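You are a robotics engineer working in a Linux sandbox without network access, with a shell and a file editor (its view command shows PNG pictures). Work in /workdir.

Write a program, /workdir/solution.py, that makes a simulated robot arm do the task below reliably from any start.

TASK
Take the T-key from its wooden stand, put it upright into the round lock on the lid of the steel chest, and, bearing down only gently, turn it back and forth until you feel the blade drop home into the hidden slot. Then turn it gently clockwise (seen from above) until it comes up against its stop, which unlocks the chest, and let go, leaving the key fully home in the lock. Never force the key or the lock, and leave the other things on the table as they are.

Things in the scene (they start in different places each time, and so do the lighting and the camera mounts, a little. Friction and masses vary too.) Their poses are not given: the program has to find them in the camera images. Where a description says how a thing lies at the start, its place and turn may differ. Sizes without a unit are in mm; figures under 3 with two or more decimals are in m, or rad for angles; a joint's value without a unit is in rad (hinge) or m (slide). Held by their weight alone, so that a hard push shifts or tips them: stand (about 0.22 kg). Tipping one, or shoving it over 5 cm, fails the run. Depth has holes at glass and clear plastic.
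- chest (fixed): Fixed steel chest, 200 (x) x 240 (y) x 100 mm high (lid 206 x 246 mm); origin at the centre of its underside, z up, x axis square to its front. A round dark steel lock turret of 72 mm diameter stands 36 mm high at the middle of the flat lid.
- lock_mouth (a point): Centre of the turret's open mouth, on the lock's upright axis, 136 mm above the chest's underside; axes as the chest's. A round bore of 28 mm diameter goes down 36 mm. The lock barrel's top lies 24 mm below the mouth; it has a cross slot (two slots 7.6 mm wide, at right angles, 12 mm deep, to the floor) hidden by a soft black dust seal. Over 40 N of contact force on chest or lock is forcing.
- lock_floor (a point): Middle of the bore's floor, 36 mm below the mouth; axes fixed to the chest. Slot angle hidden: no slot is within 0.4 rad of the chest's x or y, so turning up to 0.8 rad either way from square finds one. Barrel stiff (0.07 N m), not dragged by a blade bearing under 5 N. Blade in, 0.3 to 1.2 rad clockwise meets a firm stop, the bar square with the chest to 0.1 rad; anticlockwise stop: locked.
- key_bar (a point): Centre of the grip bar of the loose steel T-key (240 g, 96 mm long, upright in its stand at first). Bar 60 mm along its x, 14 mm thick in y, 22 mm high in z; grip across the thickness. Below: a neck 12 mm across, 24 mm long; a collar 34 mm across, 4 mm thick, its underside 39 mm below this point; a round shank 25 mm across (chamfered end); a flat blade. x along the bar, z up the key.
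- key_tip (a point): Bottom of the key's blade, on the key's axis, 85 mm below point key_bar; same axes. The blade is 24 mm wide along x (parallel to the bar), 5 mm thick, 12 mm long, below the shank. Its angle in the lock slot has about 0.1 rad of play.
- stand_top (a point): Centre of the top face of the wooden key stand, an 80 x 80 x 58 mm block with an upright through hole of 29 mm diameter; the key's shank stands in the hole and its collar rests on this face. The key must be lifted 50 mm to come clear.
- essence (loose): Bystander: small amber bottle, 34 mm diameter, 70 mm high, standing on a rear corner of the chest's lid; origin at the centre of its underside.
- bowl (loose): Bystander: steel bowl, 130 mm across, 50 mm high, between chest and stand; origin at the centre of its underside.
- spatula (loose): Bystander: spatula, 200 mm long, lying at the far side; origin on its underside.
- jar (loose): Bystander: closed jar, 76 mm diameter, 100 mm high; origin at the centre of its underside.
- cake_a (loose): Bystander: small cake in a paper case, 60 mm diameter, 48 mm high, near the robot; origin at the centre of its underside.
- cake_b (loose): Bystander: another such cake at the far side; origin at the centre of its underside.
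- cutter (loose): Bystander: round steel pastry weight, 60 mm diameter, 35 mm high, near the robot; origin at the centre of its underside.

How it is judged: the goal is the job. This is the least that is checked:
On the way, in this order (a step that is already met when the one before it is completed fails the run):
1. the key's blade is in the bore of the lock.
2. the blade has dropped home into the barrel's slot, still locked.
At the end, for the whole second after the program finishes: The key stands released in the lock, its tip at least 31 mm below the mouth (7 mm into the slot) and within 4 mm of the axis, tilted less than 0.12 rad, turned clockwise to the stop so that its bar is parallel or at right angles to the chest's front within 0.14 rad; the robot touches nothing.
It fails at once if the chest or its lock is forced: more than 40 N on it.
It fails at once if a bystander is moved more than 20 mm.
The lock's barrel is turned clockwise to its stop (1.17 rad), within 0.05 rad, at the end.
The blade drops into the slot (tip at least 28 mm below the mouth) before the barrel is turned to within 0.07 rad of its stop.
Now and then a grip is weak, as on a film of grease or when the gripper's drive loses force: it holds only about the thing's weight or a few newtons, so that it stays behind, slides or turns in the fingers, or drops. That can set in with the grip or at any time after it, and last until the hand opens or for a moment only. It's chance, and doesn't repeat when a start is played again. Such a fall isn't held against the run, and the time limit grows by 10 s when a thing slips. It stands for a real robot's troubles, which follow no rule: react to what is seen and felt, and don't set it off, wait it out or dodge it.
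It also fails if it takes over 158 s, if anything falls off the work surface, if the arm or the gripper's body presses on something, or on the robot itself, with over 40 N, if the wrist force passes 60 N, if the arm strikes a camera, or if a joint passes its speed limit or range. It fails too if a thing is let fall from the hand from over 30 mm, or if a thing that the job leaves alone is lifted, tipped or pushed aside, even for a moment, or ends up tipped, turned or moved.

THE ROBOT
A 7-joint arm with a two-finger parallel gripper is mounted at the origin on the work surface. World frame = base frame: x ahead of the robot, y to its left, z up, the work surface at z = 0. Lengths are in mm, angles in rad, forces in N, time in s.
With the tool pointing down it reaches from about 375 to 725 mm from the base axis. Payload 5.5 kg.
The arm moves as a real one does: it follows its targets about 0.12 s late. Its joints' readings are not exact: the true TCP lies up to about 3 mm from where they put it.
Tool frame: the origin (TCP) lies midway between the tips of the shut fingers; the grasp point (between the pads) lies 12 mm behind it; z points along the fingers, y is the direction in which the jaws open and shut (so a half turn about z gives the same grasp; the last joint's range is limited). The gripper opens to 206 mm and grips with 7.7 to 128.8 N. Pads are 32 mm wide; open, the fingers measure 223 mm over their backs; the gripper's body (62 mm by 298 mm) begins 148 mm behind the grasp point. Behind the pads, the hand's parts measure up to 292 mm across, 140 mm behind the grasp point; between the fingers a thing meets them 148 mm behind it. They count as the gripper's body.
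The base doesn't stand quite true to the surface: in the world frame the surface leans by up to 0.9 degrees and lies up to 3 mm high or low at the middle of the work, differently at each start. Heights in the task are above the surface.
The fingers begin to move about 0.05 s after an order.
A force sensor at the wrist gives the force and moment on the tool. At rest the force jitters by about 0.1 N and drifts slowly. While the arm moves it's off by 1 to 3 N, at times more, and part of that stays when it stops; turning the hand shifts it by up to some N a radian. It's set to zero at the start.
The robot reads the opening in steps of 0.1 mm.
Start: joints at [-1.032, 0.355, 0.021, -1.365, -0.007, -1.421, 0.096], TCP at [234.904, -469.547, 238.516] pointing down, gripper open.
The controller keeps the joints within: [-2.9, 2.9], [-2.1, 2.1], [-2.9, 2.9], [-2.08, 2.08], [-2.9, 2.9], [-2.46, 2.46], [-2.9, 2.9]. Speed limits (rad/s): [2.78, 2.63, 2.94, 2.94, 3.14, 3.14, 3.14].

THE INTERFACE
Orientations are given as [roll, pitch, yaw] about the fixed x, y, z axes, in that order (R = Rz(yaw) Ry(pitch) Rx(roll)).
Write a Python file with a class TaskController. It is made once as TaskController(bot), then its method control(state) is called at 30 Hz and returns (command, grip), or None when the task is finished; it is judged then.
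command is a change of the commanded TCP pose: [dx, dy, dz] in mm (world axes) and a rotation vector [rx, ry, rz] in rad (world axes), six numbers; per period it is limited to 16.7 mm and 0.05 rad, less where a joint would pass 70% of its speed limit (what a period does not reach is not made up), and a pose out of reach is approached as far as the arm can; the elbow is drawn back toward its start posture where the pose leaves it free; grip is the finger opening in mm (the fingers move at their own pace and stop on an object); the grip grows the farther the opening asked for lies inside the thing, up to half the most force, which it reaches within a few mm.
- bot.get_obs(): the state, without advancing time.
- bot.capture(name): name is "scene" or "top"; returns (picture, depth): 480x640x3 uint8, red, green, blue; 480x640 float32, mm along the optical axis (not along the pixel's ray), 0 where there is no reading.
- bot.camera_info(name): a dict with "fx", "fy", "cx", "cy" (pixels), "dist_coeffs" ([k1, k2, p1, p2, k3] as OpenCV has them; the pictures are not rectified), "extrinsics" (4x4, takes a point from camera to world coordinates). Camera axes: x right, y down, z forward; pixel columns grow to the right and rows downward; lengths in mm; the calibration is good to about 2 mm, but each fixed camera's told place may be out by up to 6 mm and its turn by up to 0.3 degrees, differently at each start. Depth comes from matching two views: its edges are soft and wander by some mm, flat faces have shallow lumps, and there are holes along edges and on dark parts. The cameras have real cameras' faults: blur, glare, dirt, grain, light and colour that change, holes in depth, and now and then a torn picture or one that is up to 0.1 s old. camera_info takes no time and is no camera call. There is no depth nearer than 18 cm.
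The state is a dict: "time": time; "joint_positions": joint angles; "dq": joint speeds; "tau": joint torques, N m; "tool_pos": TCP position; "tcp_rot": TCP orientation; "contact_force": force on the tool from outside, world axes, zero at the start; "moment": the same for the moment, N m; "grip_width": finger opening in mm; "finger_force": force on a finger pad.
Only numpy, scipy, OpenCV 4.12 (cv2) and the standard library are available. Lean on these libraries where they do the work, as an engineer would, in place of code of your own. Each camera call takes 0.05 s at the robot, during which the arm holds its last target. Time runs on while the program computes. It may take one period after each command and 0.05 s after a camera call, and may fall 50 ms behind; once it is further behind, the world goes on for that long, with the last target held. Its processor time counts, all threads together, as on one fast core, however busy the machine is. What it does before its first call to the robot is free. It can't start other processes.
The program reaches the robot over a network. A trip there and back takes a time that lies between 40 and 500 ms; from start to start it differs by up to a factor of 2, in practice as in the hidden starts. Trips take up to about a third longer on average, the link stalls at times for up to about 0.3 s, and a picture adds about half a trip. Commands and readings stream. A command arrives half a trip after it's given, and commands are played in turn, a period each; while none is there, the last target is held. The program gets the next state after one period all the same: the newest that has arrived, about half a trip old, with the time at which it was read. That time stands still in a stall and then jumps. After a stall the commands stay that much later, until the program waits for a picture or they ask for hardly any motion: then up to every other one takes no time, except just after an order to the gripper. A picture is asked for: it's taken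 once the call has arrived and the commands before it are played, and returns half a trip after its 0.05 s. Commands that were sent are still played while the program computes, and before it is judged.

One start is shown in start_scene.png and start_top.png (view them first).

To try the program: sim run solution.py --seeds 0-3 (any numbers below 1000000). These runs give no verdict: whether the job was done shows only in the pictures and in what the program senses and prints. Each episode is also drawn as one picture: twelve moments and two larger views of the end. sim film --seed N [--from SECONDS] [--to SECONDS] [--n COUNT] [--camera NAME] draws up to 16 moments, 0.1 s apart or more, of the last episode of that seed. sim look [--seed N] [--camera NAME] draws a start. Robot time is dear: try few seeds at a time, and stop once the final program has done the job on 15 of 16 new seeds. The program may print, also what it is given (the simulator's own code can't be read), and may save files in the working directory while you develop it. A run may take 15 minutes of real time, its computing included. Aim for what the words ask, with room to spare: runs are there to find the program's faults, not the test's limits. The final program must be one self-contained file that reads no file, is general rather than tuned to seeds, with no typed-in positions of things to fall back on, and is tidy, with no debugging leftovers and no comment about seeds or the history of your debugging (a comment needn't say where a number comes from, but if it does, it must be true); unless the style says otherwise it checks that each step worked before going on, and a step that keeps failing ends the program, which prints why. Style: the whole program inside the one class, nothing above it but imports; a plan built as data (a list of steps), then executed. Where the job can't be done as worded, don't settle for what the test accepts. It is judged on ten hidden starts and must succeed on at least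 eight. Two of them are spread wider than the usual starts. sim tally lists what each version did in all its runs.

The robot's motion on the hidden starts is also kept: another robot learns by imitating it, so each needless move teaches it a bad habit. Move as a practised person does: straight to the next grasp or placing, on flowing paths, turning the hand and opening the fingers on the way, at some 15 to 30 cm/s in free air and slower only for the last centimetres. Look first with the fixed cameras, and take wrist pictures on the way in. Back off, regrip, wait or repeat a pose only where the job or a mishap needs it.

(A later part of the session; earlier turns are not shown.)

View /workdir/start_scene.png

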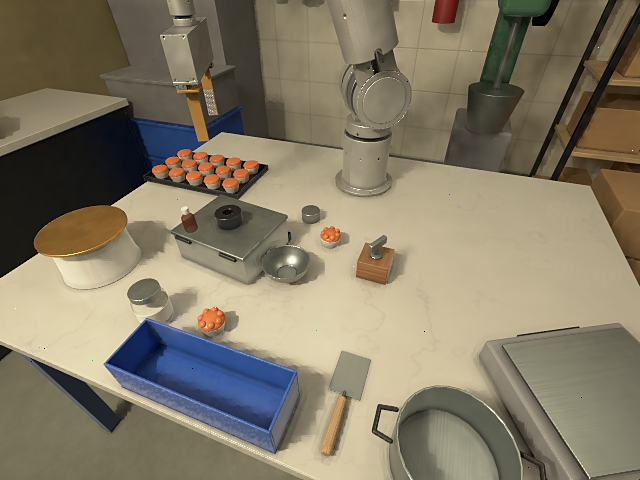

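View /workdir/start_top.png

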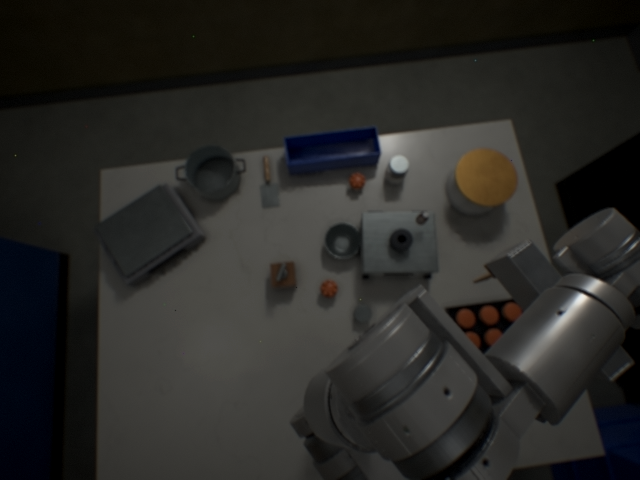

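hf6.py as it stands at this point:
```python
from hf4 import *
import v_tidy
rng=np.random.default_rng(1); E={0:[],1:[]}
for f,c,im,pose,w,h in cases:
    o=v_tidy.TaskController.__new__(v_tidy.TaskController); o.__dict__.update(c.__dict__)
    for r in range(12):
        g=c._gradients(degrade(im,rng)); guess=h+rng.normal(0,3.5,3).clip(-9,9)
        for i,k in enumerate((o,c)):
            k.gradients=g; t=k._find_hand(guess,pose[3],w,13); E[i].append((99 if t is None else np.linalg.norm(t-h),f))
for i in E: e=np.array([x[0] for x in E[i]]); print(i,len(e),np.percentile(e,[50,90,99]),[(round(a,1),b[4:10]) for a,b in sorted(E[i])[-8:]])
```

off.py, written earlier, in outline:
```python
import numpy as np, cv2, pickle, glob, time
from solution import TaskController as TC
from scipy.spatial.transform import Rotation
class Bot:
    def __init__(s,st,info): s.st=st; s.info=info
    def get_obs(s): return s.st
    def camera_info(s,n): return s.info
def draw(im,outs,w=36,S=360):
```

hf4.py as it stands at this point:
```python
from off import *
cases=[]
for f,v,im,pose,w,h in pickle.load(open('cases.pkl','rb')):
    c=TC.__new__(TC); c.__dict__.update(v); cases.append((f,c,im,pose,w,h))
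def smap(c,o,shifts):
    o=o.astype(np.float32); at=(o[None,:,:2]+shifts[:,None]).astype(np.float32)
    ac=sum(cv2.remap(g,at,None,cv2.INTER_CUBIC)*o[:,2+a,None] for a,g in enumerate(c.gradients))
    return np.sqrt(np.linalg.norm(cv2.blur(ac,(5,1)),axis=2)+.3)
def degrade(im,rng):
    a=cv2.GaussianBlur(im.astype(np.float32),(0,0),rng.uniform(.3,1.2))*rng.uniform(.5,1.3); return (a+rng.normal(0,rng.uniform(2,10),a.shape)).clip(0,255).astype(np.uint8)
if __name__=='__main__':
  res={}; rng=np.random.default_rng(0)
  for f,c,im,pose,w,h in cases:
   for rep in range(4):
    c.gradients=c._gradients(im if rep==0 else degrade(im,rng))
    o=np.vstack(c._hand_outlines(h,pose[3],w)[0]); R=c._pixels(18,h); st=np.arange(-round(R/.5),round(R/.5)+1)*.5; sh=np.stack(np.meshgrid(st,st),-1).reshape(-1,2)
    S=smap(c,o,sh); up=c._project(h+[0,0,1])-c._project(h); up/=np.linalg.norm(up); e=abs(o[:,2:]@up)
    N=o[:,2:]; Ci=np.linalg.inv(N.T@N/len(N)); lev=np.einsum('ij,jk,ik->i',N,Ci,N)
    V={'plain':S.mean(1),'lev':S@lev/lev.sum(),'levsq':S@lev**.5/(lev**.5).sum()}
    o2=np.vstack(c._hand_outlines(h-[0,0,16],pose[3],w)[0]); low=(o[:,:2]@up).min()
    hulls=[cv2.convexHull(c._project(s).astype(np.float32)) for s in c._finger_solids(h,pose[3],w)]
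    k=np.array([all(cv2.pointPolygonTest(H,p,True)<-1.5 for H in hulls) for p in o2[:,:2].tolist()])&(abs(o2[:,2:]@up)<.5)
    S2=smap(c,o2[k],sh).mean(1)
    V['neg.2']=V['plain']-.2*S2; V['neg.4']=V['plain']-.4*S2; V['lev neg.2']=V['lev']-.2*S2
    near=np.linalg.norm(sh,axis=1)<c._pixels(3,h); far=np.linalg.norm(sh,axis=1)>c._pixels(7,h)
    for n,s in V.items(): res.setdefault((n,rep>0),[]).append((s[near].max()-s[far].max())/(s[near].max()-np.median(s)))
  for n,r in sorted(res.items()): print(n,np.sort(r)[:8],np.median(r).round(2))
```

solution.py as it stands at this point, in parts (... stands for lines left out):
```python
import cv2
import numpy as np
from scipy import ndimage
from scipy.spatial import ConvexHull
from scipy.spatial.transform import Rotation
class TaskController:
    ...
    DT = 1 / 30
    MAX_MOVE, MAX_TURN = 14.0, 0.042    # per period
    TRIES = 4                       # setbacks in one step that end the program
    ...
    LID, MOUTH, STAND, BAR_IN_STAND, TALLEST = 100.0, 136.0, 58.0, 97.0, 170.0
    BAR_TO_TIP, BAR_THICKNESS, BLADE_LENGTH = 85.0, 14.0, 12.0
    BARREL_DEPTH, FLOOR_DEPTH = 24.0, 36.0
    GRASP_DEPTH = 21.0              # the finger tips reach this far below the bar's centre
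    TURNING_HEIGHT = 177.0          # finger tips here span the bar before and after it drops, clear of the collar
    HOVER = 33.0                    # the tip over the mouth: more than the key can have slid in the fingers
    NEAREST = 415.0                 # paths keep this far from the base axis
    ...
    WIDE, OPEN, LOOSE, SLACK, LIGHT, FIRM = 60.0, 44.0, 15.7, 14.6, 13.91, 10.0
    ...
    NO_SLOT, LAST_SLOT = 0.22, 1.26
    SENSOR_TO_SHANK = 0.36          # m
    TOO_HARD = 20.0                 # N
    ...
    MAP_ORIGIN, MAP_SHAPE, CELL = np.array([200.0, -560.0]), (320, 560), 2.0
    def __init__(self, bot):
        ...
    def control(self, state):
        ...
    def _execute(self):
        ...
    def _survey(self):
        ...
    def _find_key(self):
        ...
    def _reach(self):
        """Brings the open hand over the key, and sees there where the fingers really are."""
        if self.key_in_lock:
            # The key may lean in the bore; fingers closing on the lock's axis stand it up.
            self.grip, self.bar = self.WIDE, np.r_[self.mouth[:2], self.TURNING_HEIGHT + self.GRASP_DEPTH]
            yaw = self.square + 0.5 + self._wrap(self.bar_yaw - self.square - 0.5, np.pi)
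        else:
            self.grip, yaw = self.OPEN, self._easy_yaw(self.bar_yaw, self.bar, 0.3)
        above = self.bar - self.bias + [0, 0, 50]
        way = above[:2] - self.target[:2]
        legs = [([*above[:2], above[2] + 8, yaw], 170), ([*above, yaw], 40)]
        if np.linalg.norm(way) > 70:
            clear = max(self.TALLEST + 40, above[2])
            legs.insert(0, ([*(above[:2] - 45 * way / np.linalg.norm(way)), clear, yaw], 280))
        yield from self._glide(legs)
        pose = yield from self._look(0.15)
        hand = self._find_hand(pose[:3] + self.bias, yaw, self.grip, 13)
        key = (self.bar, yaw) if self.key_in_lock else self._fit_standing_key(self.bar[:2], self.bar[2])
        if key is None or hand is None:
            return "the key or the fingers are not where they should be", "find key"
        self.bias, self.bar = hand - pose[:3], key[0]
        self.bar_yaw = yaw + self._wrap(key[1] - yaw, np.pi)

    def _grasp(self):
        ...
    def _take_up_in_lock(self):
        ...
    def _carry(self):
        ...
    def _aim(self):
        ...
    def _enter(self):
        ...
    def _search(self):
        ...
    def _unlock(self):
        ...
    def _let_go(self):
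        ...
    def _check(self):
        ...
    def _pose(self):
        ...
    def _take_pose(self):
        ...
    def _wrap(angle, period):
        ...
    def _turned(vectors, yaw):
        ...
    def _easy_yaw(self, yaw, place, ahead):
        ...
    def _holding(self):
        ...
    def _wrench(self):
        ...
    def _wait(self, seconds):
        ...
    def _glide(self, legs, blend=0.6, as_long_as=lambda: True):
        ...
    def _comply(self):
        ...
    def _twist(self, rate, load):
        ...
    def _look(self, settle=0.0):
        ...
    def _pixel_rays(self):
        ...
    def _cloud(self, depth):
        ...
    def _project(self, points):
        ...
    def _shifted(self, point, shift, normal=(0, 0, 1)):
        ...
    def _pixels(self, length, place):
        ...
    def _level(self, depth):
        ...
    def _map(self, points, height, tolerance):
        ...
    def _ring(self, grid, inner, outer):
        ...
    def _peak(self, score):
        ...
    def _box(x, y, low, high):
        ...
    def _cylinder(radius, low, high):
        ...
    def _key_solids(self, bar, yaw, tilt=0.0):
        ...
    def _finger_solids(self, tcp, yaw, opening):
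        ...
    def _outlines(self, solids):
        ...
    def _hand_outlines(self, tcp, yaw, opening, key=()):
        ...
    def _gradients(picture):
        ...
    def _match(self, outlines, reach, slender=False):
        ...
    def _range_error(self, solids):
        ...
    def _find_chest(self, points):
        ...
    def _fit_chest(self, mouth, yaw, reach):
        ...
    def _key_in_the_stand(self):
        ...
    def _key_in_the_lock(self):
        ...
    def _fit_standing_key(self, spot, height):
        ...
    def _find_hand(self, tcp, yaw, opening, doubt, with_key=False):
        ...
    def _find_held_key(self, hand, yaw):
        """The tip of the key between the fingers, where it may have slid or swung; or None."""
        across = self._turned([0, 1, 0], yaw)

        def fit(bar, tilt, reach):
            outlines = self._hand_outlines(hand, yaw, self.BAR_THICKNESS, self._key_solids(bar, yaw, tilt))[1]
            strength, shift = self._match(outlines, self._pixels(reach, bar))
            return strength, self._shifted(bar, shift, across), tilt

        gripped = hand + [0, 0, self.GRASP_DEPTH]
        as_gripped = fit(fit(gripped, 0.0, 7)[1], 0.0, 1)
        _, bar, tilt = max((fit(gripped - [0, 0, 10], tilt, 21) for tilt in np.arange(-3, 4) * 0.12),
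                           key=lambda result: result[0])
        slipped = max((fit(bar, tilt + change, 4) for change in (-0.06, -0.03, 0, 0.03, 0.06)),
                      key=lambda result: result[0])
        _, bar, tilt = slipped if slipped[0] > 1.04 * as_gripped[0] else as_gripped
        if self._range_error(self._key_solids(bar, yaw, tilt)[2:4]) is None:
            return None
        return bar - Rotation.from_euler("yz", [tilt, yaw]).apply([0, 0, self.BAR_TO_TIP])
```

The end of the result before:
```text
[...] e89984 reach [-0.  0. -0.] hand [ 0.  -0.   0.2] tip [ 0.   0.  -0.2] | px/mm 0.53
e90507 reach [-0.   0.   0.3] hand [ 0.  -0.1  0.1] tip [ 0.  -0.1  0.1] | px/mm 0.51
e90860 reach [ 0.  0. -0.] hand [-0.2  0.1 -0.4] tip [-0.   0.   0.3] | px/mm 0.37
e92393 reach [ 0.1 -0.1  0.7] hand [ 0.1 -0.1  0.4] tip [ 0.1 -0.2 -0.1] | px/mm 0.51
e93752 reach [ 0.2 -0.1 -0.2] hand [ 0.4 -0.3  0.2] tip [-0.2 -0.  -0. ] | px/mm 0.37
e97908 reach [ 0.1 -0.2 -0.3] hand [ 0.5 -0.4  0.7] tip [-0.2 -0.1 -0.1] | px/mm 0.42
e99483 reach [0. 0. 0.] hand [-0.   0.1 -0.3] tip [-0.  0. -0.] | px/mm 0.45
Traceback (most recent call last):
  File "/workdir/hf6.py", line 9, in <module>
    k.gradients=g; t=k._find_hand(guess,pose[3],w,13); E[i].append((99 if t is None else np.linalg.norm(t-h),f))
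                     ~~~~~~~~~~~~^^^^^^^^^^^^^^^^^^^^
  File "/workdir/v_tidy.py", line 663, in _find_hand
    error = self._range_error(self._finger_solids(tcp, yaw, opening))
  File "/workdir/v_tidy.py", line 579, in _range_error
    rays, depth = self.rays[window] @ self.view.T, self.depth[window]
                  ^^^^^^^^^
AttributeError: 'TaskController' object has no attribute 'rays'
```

```bash
cd /workdir && sed -i 's/c.__dict__.update(v); cases/c.__dict__.update(v); c.rays=c._pixel_rays(); cases/' hf4.py && python3 hf6.py; cat > hf7.py <<'EOF'
from off import *
import v_tidy
A=[]
for f in ('84735','88227','76200'):
    d=pickle.load(open('all/e%s.pkl'%f,'rb')); p=d['pics']
    for K in (v_tidy.TaskController,TC):
        c=K(Bot(p[0][5],d['info'])); c.gradients=c._gradients(p[0][2]); c._level(p[0][3]); c._fit_chest(*c._find_chest(c._cloud(p[0][3])),reach=6)
        for tag,_,im,de,x,st in p[1:]:
            c.depth=de; c.gradients=c._gradients(im); c.state=st; c.target=x; pose=c._pose()
            if tag=='reach': c.bias=c._find_hand(pose[:3]+c.bias,pose[3],st['grip_width'],13)-pose[:3]
            if tag=='aim':
                h=c._find_hand(pose[:3]+c.bias,pose[3],14,9,True); print(f,c.bias,h-pose[:3]); A.append(draw(im,c._hand_outlines(h,pose[3],14,c._key_solids(h+[0,0,21],pose[3]))[0],30,400))
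sheet(A,2*2)
EOF
python3 hf7.py
```

View /workdir/v.png

```text
0 396 [ 0.74  1.93 18.61] [(np.float64(16.6), 'e70654'), (np.float64(17.1), 'e70654'), (np.float64(18.3), 'e70654'), (np.float64(18.5), 'e70654'), (np.float64(19.8), 'e70654'), (np.float64(20.3), 'e70654'), (np.float64(21.6), 'e70654'), (np.float64(22.0), 'e70654')]
1 396 [0.82 1.85 2.91] [(np.float64(2.8), 'e88634'), (np.float64(2.8), 'e90860'), (np.float64(2.9), 'e84735'), (np.float64(2.9), 'e90860'), (np.float64(3.3), 'e90860'), (np.float64(3.5), 'e88227'), (np.float64(5.4), 'e85994'), (np.float64(7.7), 'e88227')]
84735 [3.35 2.72 4.36] [ 7.23  3.   -5.73]
84735 [3.32 2.67 4.6 ] [7.25 3.29 0.9 ]
88227 [ 0.6   5.75 -3.63] [  4.64   4.04 -10.67]
88227 [ 0.56  5.68 -3.07] [ 4.23  5.81 -4.31]
76200 [ 0.31  2.52 -5.13] [-2.74  2.13 -9.55]
76200 [ 0.45  2.33 -4.79] [ -2.72   1.95 -12.57]
```

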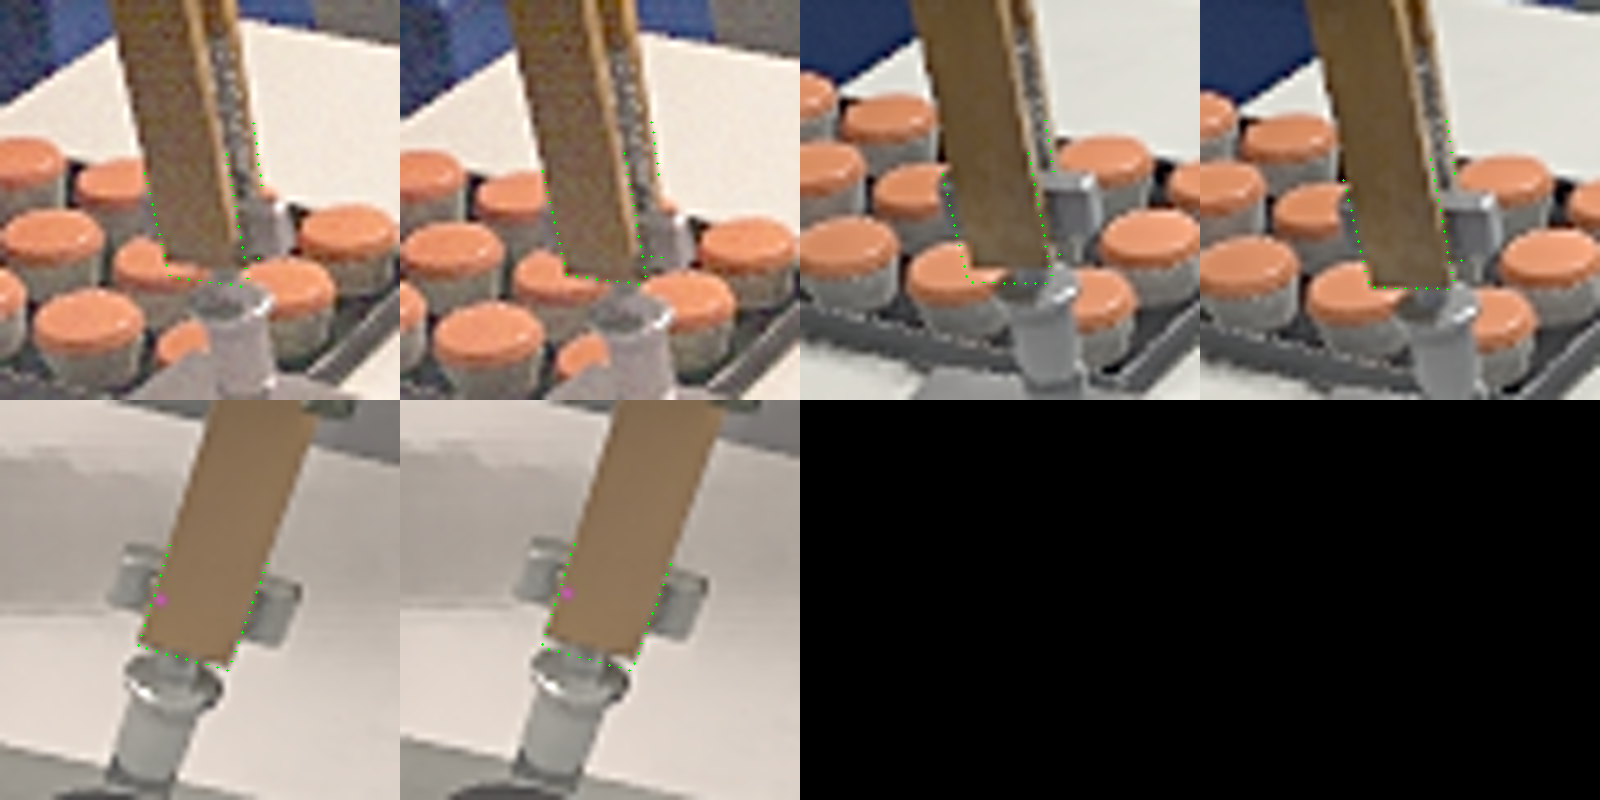

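```bash
cd /workdir && python3 - <<'EOF'
s=open('solution.py').read()
def sub(a,b):
    global s
    assert s.count(a)==1,(a,s.count(a))
    s=s.replace(a,b)
sub('''        self.bias, self.bar = hand - pose[:3], key[0]
''','''        self.bias, self.bar = hand - pose[:3], key[0]
        # Too high a grasp does no harm, while too low a one would strike the stand.
        self.bias[2] = min(self.bias[2], 7.0)
''')
open('solution.py','w').write(s)
EOF
cat > st.py <<'EOF'
from off import *
from hf4 import degrade
rng=np.random.default_rng(2); R={}
def run(d,deg):
    p=d['pics']; c=TC(Bot(p[0][5],d['info'])); o={}; D=(lambda im:degrade(im,rng)) if deg else (lambda im:im)
    c.depth=p[0][3]; c.gradients=c._gradients(D(p[0][2])); c._level(p[0][3]); c._fit_chest(*c._find_chest(c._cloud(p[0][3])),reach=6)
    o['mouth0']=c.mouth; k=c._key_in_the_stand(); o['key0']=k[0]; o['yaw0']=np.array([k[1]]); o['inlock']=np.array([float(c._key_in_the_lock() is not None)])
    for tag,_,im,de,x,st in p[1:]:
        if tag in o: continue
        c.depth=de; c.gradients=c._gradients(D(im)); c.state=st; c.target=x; pose=c._pose(); c._fit_chest(c.mouth,c.chest_yaw,3)
        if tag=='reach':
            h=c._find_hand(pose[:3],pose[3],44,13); k=c._fit_standing_key(k[0][:2],97); c.bias=h-pose[:3]; o['reach']=k[0]-c.bias; o['yaw1']=np.array([k[1]])
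        if tag=='aim':
            h=c._find_hand(pose[:3]+c.bias,pose[3],14,9,True); t=None if h is None else c._find_held_key(h,pose[3]); o['aim']=np.full(2,99.) if t is None else (t-c.mouth)[:2]; o['aimz']=np.full(1,99.) if t is None else t[2:]; o['cyaw']=np.array([c.chest_yaw])
    return o
for f in sorted(glob.glob('all/*.pkl')):
    d=pickle.load(open(f,'rb')); a=run(d,0)
    for r in range(4):
        b=run(d,1)
        for n in a:
            e=b[n]-a[n]
            if 'yaw' in n: e=TC._wrap(e,np.pi)
            R.setdefault(n,[]).append((round(float(np.linalg.norm(e)),2),f[5:10]))
for n,r in R.items(): print(n,np.percentile([x[0] for x in r],[50,90]),sorted(r)[-6:])
EOF
python3 st.py
```

```text
mouth0 [0.32 0.67] [(1.01, '82654'), (1.02, '82654'), (1.07, '70654'), (1.13, '85994'), (1.47, '85994'), (1.68, '90860')]
key0 [0.49 2.59] [(3.3, '90860'), (3.41, '66019'), (4.66, '82430'), (4.66, '82430'), (4.66, '82430'), (4.72, '82430')]
yaw0 [0.   0.04] [(0.08, '85818'), (0.08, '88227'), (0.08, '88227'), (0.08, '88227'), (0.12, '66019'), (0.16, '76200')]
inlock [0. 0.] [(0.0, '97908'), (0.0, '97908'), (0.0, '99483'), (0.0, '99483'), (0.0, '99483'), (0.0, '99483')]
reach [0.81 2.71] [(5.82, '82430'), (5.89, '88227'), (6.07, '82430'), (6.13, '82430'), (7.25, '88227'), (8.56, '82430')]
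yaw1 [0.   0.04] [(0.08, '76200'), (0.08, '76200'), (0.08, '76200'), (0.08, '86935'), (0.12, '76200'), (0.12, '82430')]
aim [0.3  1.01] [(135.44, '88227'), (135.44, '88227'), (135.64, '86935'), (138.92, '90860'), (138.92, '90860'), (138.92, '90860')]
aimz [0.23 0.95] [(63.69, '86935'), (68.4, '90860'), (68.4, '90860'), (68.4, '90860'), (69.25, '88227'), (69.25, '88227')]
cyaw [0.   0.01] [(0.01, '88227'), (0.01, '90507'), (0.01, '90860'), (0.01, '90860'), (0.01, '93752'), (0.01, '99483')]
```

```bash
cd /workdir && cat > st2.py <<'EOF'
from off import *
from hf4 import degrade
rng=np.random.default_rng(2); A=[]
for f in sorted(glob.glob('all/*.pkl')):
    d=pickle.load(open(f,'rb')); p=d['pics']; c=TC(Bot(p[0][5],d['info']))
    c.depth=p[0][3]; c.gradients=c._gradients(p[0][2]); c._level(p[0][3]); c._fit_chest(*c._find_chest(c._cloud(p[0][3])),reach=6)
    for tag,_,im,de,x,st in p[1:]:
        c.depth=de; c.gradients=c._gradients(im); c.state=st; c.target=x; pose=c._pose(); e=c._fit_chest(c.mouth,c.chest_yaw,3)
        if e>1.5: print(f,tag,'chest moved',e)
        if tag=='reach': c.bias=c._find_hand(pose[:3]+c.bias,pose[3],st['grip_width'],13)-pose[:3]
        if tag=='aim':
            out=[]
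            for r in range(9):
                i2=degrade(im,rng) if r else im; c.gradients=c._gradients(i2)
                h=c._find_hand(pose[:3]+c.bias,pose[3],14,9,True); t=None if h is None else c._find_held_key(h,pose[3])
                if r==0: t0=t
                out.append('H' if h is None else 'K' if t is None else '%.1f'%np.linalg.norm((t-t0)[:2]) if t0 is not None else '?')
                if t is None and f not in [a[0] for a in A[-2:]]:
                    hh=pose[:3]+c.bias if h is None else h; a,b=c._hand_outlines(hh,pose[3],14,c._key_solids(hh+[0,0,21],pose[3])); A.append((f,draw(i2,a+b,40,400))); A.append((f,draw(im,a+b,40,400)))
            if any(o in 'HK?' or float(o)>1.5 for o in out): print(f,out)
sheet([a[1] for a in A],4)
EOF
python3 st2.py
```

View /workdir/v.png

```text
all/e76413.pkl ['0.0', '0.2', '0.1', '0.2', '2.1', '0.4', '2.1', '2.2', '2.2']
all/e84735.pkl ['0.0', '4.2', '0.3', '3.8', '1.3', '0.3', '1.3', '3.1', '3.4']
all/e86935.pkl ['0.0', '0.0', '0.1', '0.1', '0.0', 'K', '0.0', '0.3', '0.3']
all/e88227.pkl ['0.0', '0.2', 'K', '0.5', '0.5', '0.2', '0.8', 'K', '0.2']
all/e90860.pkl ['0.0', 'K', 'K', '0.2', 'K', 'K', 'K', '0.3', 'K']
all/e90860.pkl check chest moved 2.85215817224238
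all/e90860.pkl check chest moved 2.85215817224238
all/e90860.pkl check chest moved 2.85215817224238
all/e93752.pkl ['0.0', '0.1', 'K', '0.2', '0.1', '0.2', '0.2', '0.0', '0.3']
all/e93752.pkl let go chest moved 2.2424007700668103
all/e93752.pkl let go chest moved 2.3219562913141414
all/e93752.pkl let go chest moved 2.3222044422820014
```

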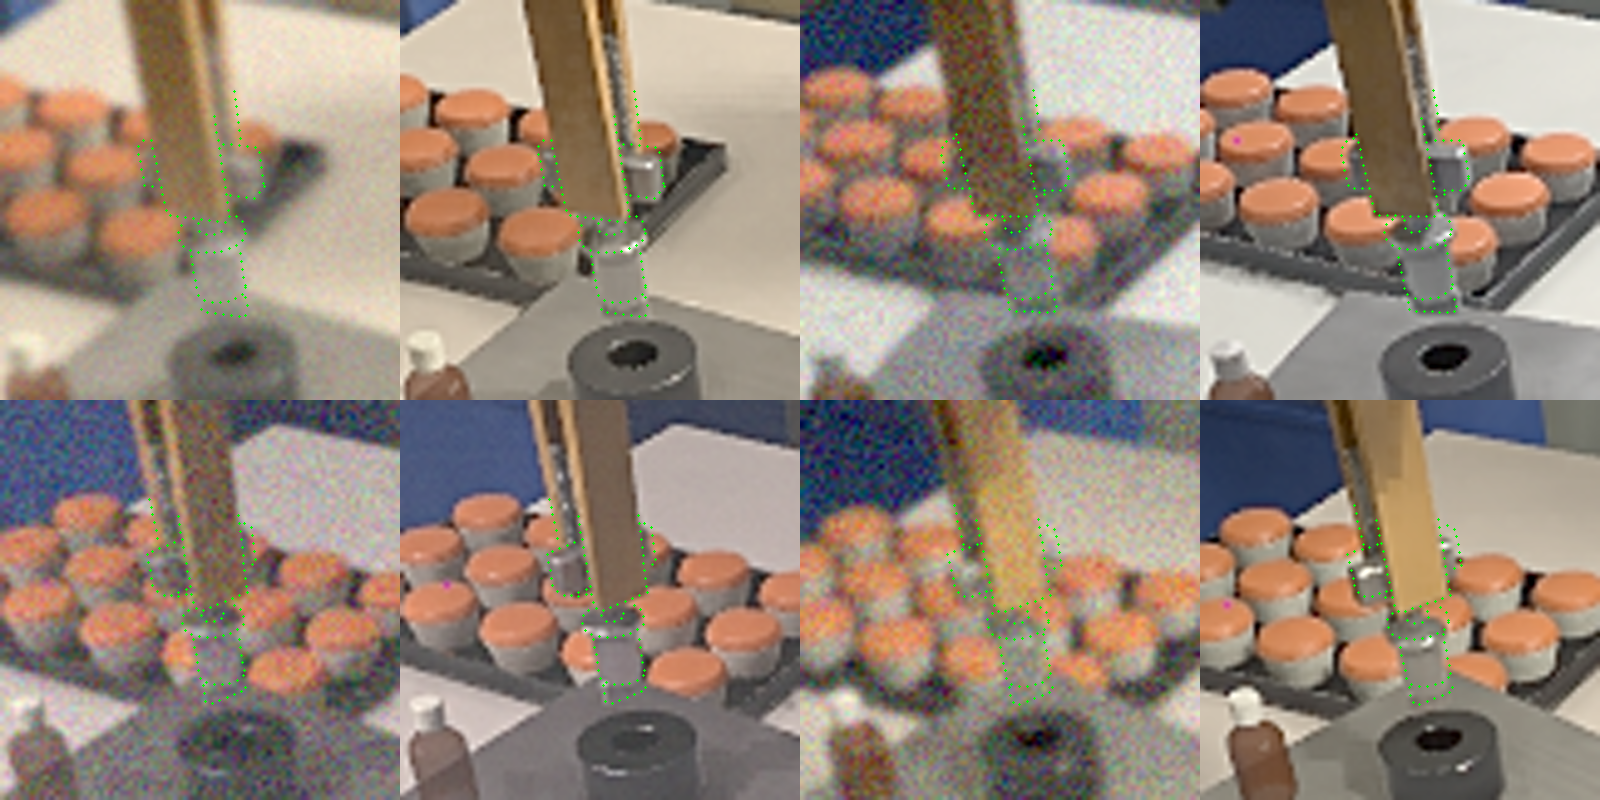

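```bash
cd /workdir && python3 - <<'EOF'
s=open('solution.py').read()
a=s.index("        _, bar, tilt = slipped if slipped[0]")
s=s[:a]+'''        for _, bar, tilt in (slipped, as_gripped) if slipped[0] > 1.04 * as_gripped[0] else (as_gripped, slipped):
            if self._range_error(self._key_solids(bar, yaw, tilt)[2:4]) is not None:
                return bar - Rotation.from_euler("yz", [tilt, yaw]).apply([0, 0, self.BAR_TO_TIP])
        return None
'''
open('solution.py','w').write(s)
t=s.replace("        for _, bar, tilt in (slipped, as_g","        self.dbg=(round(float(slipped[0]/as_gripped[0]),2),round(float(slipped[2]),2),round(float(np.linalg.norm(slipped[1]-as_gripped[1]))))\n        for _, bar, tilt in (slipped, as_g")
open('sol_dbg.py','w').write(t)
EOF
sed -e 's/^rng=/from sol_dbg import TaskController as TC\nrng=/' -e "s/if r==0: t0=t/if r==0: t0=t; dbg=[]\n                dbg.append(c.dbg)/" -e "s/print(f,out)/print(f,out)\n            if max(dbg)[0]>1.03: print('   ',f,dbg)/" -e '$d' st2.py > st3.py; python3 st3.py
```

```text
all/e76413.pkl ['0.0', '0.2', '0.1', '0.2', '2.1', '0.4', '2.1', '2.2', '2.2']
    all/e76413.pkl [(1.23, 0.0, 29), (1.1, 0.0, 29), (1.16, 0.0, 29), (1.16, 0.0, 29), (1.19, -0.03, 29), (1.11, 0.0, 29), (1.18, -0.03, 29), (1.17, -0.03, 29), (1.14, -0.03, 29)]
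all/e84735.pkl ['0.0', '4.2', '0.3', '3.8', '1.3', '0.3', '1.3', '3.1', '3.4']
    all/e84735.pkl [(1.02, -0.06, 4), (1.03, -0.09, 3), (1.03, -0.09, 6), (1.03, -0.09, 2), (1.04, -0.09, 3), (1.04, -0.06, 2), (1.04, -0.09, 3), (1.03, -0.09, 3), (1.04, -0.09, 3)]
    all/e86935.pkl [(1.0, 0.0, 0), (1.0, 0.0, 0), (1.0, 0.0, 0), (1.0, 0.0, 0), (1.0, 0.0, 0), (1.06, -0.06, 34), (1.0, 0.0, 0), (1.0, 0.0, 0), (1.0, 0.0, 0)]
    all/e88227.pkl [(1.0, 0.0, 0), (1.01, 0.0, 0), (1.04, -0.36, 20), (1.0, 0.0, 0), (1.0, 0.0, 0), (1.0, 0.0, 0), (1.01, 0.42, 12), (1.05, -0.42, 25), (1.0, 0.0, 0)]
    all/e90507.pkl [(1.37, -0.18, 3), (1.32, -0.18, 3), (1.21, -0.18, 2), (1.29, -0.18, 2), (1.35, -0.18, 3), (1.33, -0.18, 3), (1.22, -0.18, 1), (1.26, -0.18, 2), (1.24, -0.18, 1)]
    all/e90860.pkl [(1.0, 0.39, 30), (1.05, 0.36, 30), (1.08, 0.36, 29), (1.03, 0.36, 28), (1.06, 0.3, 29), (1.05, 0.33, 30), (1.08, 0.33, 29), (1.02, 0.36, 29), (1.08, 0.33, 27)]
all/e90860.pkl check chest moved 2.85215817224238
all/e90860.pkl check chest moved 2.85215817224238
all/e90860.pkl check chest moved 2.85215817224238
    all/e93752.pkl [(1.0, 0.0, 0), (1.0, 0.0, 0), (1.06, -0.06, 24), (1.0, 0.0, 0), (1.0, 0.0, 0), (1.0, 0.0, 0), (1.0, 0.0, 0), (1.0, 0.0, 0), (1.01, 0.42, 20)]
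all/e93752.pkl let go chest moved 2.2424007700668103
all/e93752.pkl let go chest moved 2.3219562913141414
all/e93752.pkl let go chest moved 2.3222044422820014
```

```bash
cd /workdir && awk 'length>120{print FNR": "length}' solution.py; sim run solution.py --seeds 103-107
```

```text
seed 103: ran (29.87 s, 0.65 s of it while the program computed)
  peaks (forces smoothed over 0.04 s; joint_speed as a share of its limit): {'wrist_N': 5.79, 'joint_speed': 0.18}
  printed:
    The chest is unlocked and the key is home.
seed 104: ran (30.16 s, 0.48 s of it while the program computed)
  peaks (forces smoothed over 0.04 s; joint_speed as a share of its limit): {'wrist_N': 6.18, 'joint_speed': 0.25}
  printed:
    The chest is unlocked and the key is home.
seed 105: ran (30.12 s, 0.71 s of it while the program computed)
  peaks (forces smoothed over 0.04 s; joint_speed as a share of its limit): {'wrist_N': 7.79, 'joint_speed': 0.17}
  printed:
    The chest is unlocked and the key is home.
seed 106: ran (31.01 s, 0.83 s of it while the program computed)
  peaks (forces smoothed over 0.04 s; joint_speed as a share of its limit): {'wrist_N': 9.33, 'joint_speed': 0.21}
  printed:
    The chest is unlocked and the key is home.
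seed 107: ran (29.23 s, 0.57 s of it while the program computed)
  peaks (forces smoothed over 0.04 s; joint_speed as a share of its limit): {'wrist_N': 5.96, 'joint_speed': 0.19}
  printed:
    The chest is unlocked and the key is home.
seed 103 drawn, picture: /workdir/pics/film_83_103.png
seed 104 drawn, picture: /workdir/pics/film_83_104.png
seed 105 drawn, picture: /workdir/pics/film_83_105.png
seed 106 drawn, picture: /workdir/pics/film_83_106.png
seed 107 drawn, picture: /workdir/pics/film_83_107.png
5 run
```

```bash
cd /workdir && sim run solution.py --seeds 108-111 | grep -v drawn
```

View /workdir/pics/film_83_103.png

```text
seed 108: ran (27.17 s, 0.6 s of it while the program computed)
  peaks (forces smoothed over 0.04 s; joint_speed as a share of its limit): {'wrist_N': 9.8, 'joint_speed': 0.21}
  printed:
    The chest is unlocked and the key is home.
seed 109: ran (28.96 s, 0.53 s of it while the program computed)
  peaks (forces smoothed over 0.04 s; joint_speed as a share of its limit): {'wrist_N': 6.08, 'joint_speed': 0.19}
  printed:
    The chest is unlocked and the key is home.
seed 110: ran (29.02 s, 0.65 s of it while the program computed)
  peaks (forces smoothed over 0.04 s; joint_speed as a share of its limit): {'wrist_N': 6.0, 'joint_speed': 0.17}
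  printed:
    The chest is unlocked and the key is home.
seed 111: ran (30.52 s, 0.62 s of it while the program computed)
  peaks (forces smoothed over 0.04 s; joint_speed as a share of its limit): {'wrist_N': 5.42, 'joint_speed': 0.2}
  printed:
    The chest is unlocked and the key is home.
4 run
```

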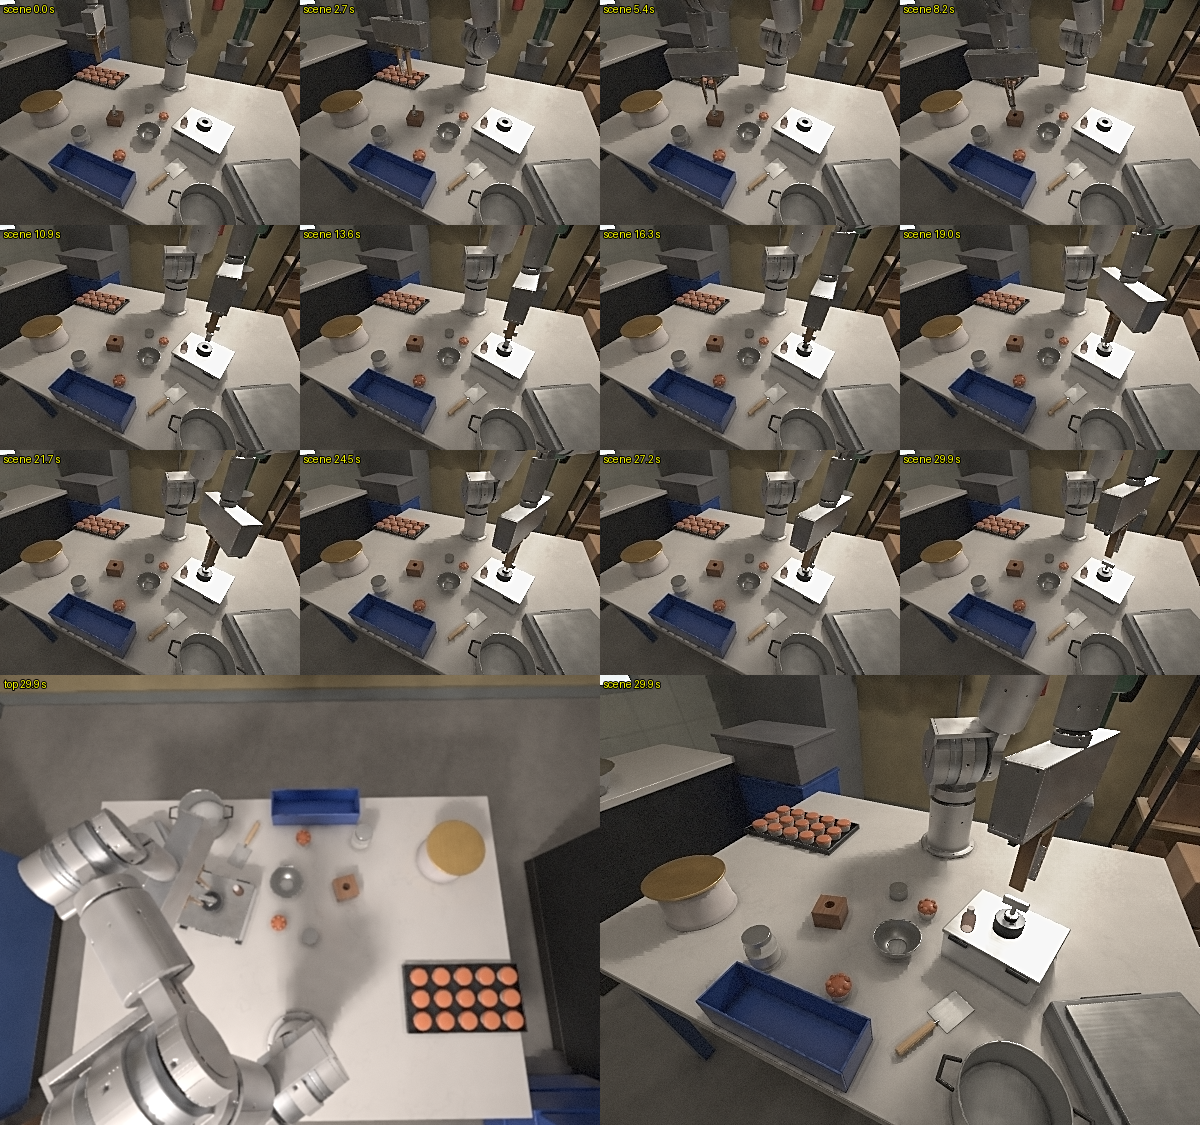

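```bash
cd /workdir && sim run solution.py --seeds 112-115 | grep -v drawn
```

```text
seed 112: ran (29.05 s, 0.71 s of it while the program computed)
  peaks (forces smoothed over 0.04 s; joint_speed as a share of its limit): {'wrist_N': 6.87, 'joint_speed': 0.41}
  printed:
    The chest is unlocked and the key is home.
seed 113: ran (26.5 s, 0.54 s of it while the program computed)
  peaks (forces smoothed over 0.04 s; joint_speed as a share of its limit): {'wrist_N': 8.19, 'joint_speed': 0.21}
  printed:
    The chest is unlocked and the key is home.
seed 114: ran (29.61 s, 0.6 s of it while the program computed)
  peaks (forces smoothed over 0.04 s; joint_speed as a share of its limit): {'wrist_N': 6.07, 'joint_speed': 0.53}
  printed:
    The chest is unlocked and the key is home.
seed 115: ran (28.23 s, 0.59 s of it while the program computed)
  peaks (forces smoothed over 0.04 s; joint_speed as a share of its limit): {'wrist_N': 5.54, 'joint_speed': 0.28}
  printed:
    The chest is unlocked and the key is home.
4 run
```

```bash
cd /workdir && sim run solution.py --seeds 116-119 | grep -v drawn; sim tally | tail -6; python3 - <<'EOF'
import cv2,glob,numpy as np
A=[]
for s in range(104,120):
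    im=cv2.imread(sorted(glob.glob(f'pics/film_*_{s}.png'))[-1])[675:,600:].copy(); cv2.putText(im,str(s),(500,30),0,.9,(0,255,0),2); A.append(im[100:400])
for k in (0,1): cv2.imwrite(f'ends{k}.png',np.vstack([np.hstack(A[8*k+i:8*k+i+2]) for i in range(0,8,2)]))
EOF
```

View /workdir/ends0.png

View /workdir/ends1.png

```text
seed 116: ran (30.79 s, 0.58 s of it while the program computed)
  peaks (forces smoothed over 0.04 s; joint_speed as a share of its limit): {'wrist_N': 11.34, 'joint_speed': 0.18}
  printed:
    The chest is unlocked and the key is home.
seed 117: ran (28.35 s, 0.56 s of it while the program computed)
  peaks (forces smoothed over 0.04 s; joint_speed as a share of its limit): {'wrist_N': 15.3, 'joint_speed': 0.2}
  printed:
    The chest is unlocked and the key is home.
seed 118: ran (29.14 s, 0.6 s of it while the program computed)
  peaks (forces smoothed over 0.04 s; joint_speed as a share of its limit): {'wrist_N': 5.47, 'joint_speed': 0.16}
  printed:
    The chest is unlocked and the key is home.
seed 119: ran (36.87 s, 0.87 s of it while the program computed)
  peaks (forces smoothed over 0.04 s; joint_speed as a share of its limit): {'wrist_N': 5.88, 'joint_speed': 0.18}
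  printed:
    8.7 s, carry: the key has slipped out
    10.1 s, check: the key is not seen home in the lock and turned to the stop
    The chest is unlocked and the key is home.
4 run
version 4, exp2.py: 3 runs, on seeds 1-3; peak wrist force 41 N, highest fall 0 mm, largest shift of a thing to be left alone 4 mm
version 5, dev.py: 42 runs, on seeds 1-29; peak wrist force 25 N, highest fall 233 mm, largest shift of a thing to be left alone 2 mm
version 6, fault.py: 16 runs, on seeds 12-19; peak wrist force 30 N, highest fall 155 mm, largest shift of a thing to be left alone 56 mm
version 7, solution.py: 4 runs, on seeds 100-103; peak wrist force 64 N, highest fall 3 mm, largest shift of a thing to be left alone 3 mm
version 8, dev2.py: 1 runs, on seeds 103; peak wrist force 2 N, highest fall 0 mm, largest shift of a thing to be left alone 0 mm
version 9, solution.py as it stands: 17 runs, on seeds 103-119; peak wrist force 15 N, highest fall 5 mm, largest shift of a thing to be left alone 3 mm
```

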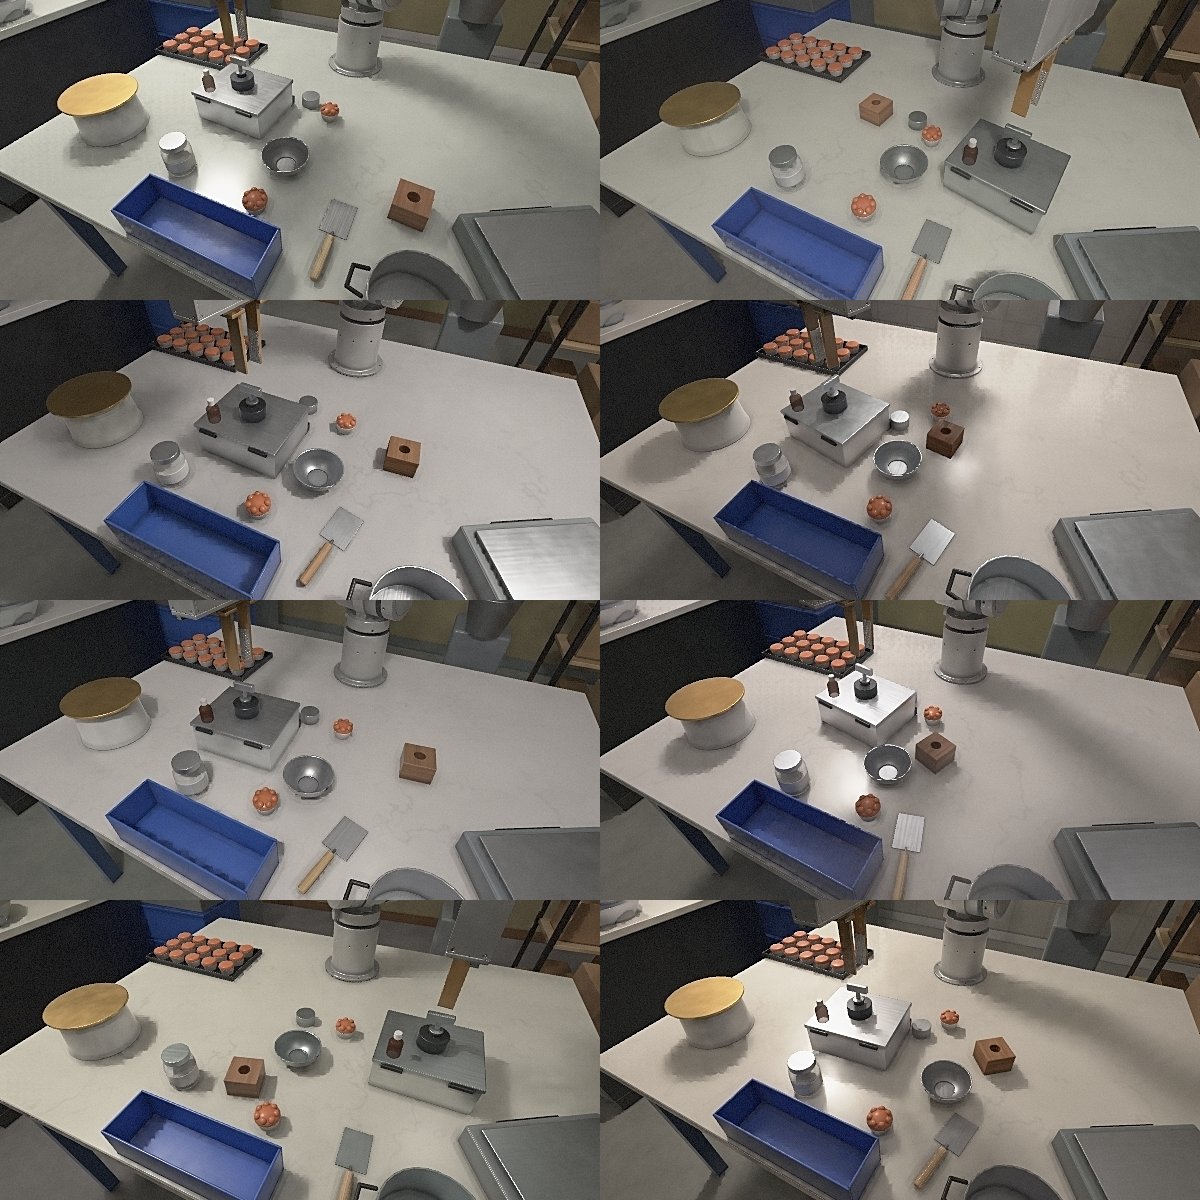

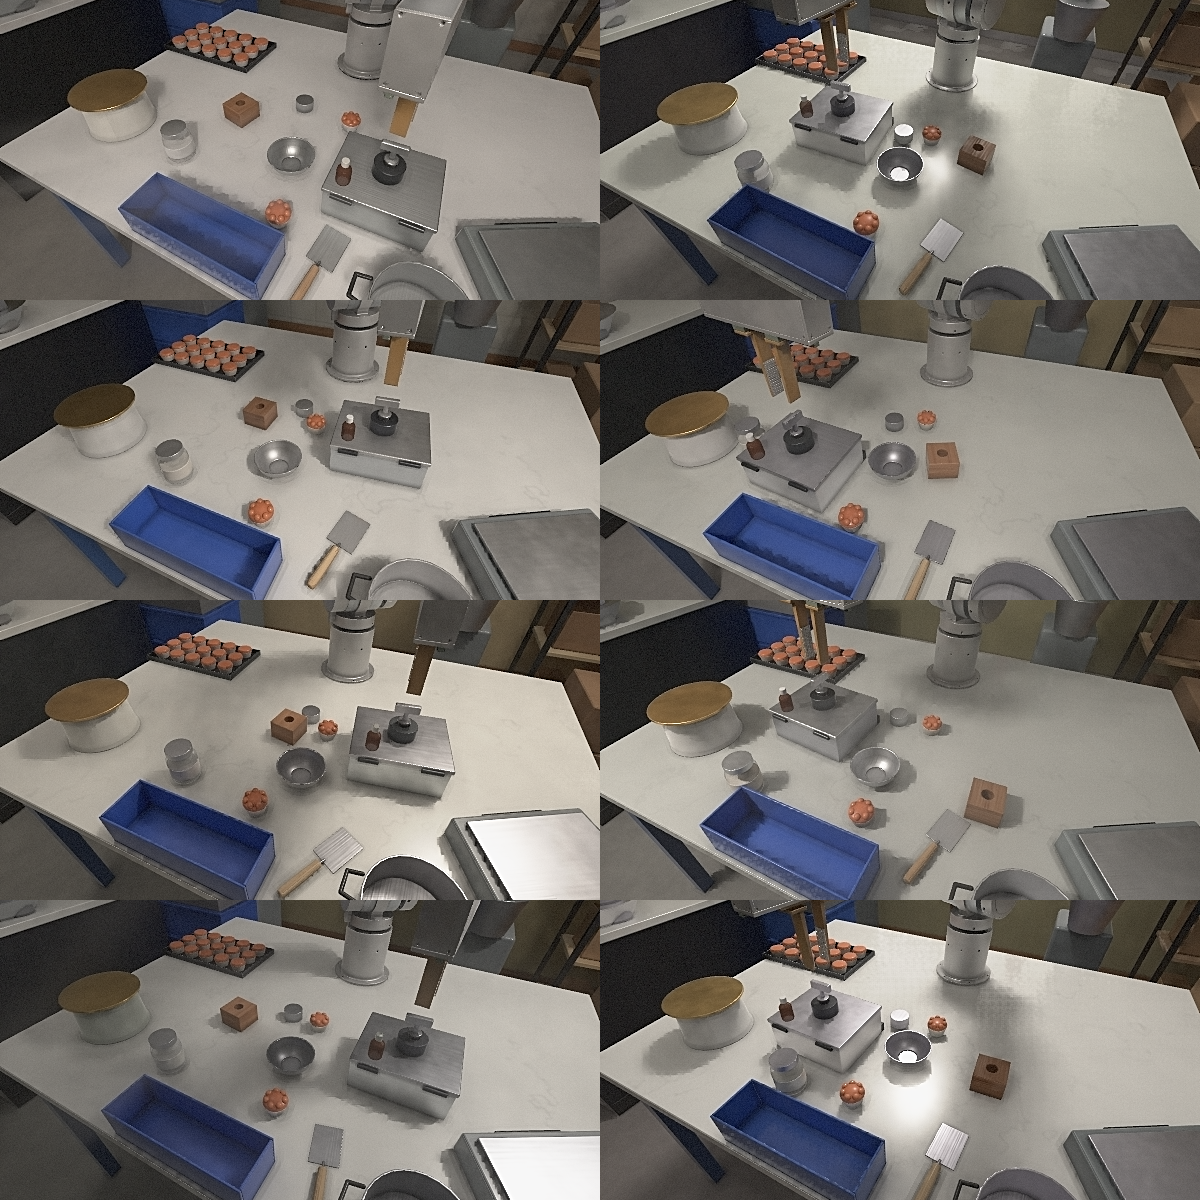

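```bash
cd /workdir && sim film --seed 119 --from 7 --to 15 --n 12; grep -n -i "dbg\|seed\|open(\|print(" solution.py; grep -n "^[a-zA-Z]" solution.py
```

```text
picture: /workdir/pics/part_2_119.png
115:                print(f"Giving up at '{step}': {why}")
117:            print(f"{self.state['time']:.1f} s, {step}: {why}")
119:        print("The chest is unlocked and the key is home.")
1:import cv2
2:import numpy as np
3:from scipy import ndimage
4:from scipy.spatial import ConvexHull
5:from scipy.spatial.transform import Rotation
8:class TaskController:
```

View /workdir/pics/part_2_119.png

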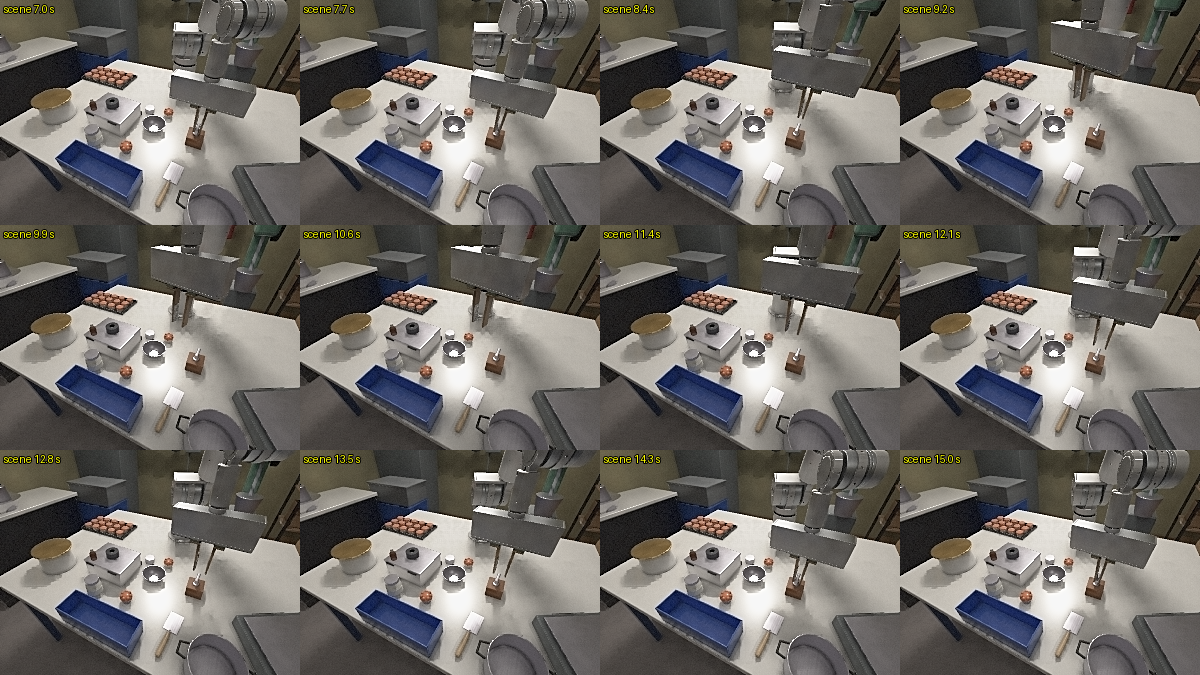

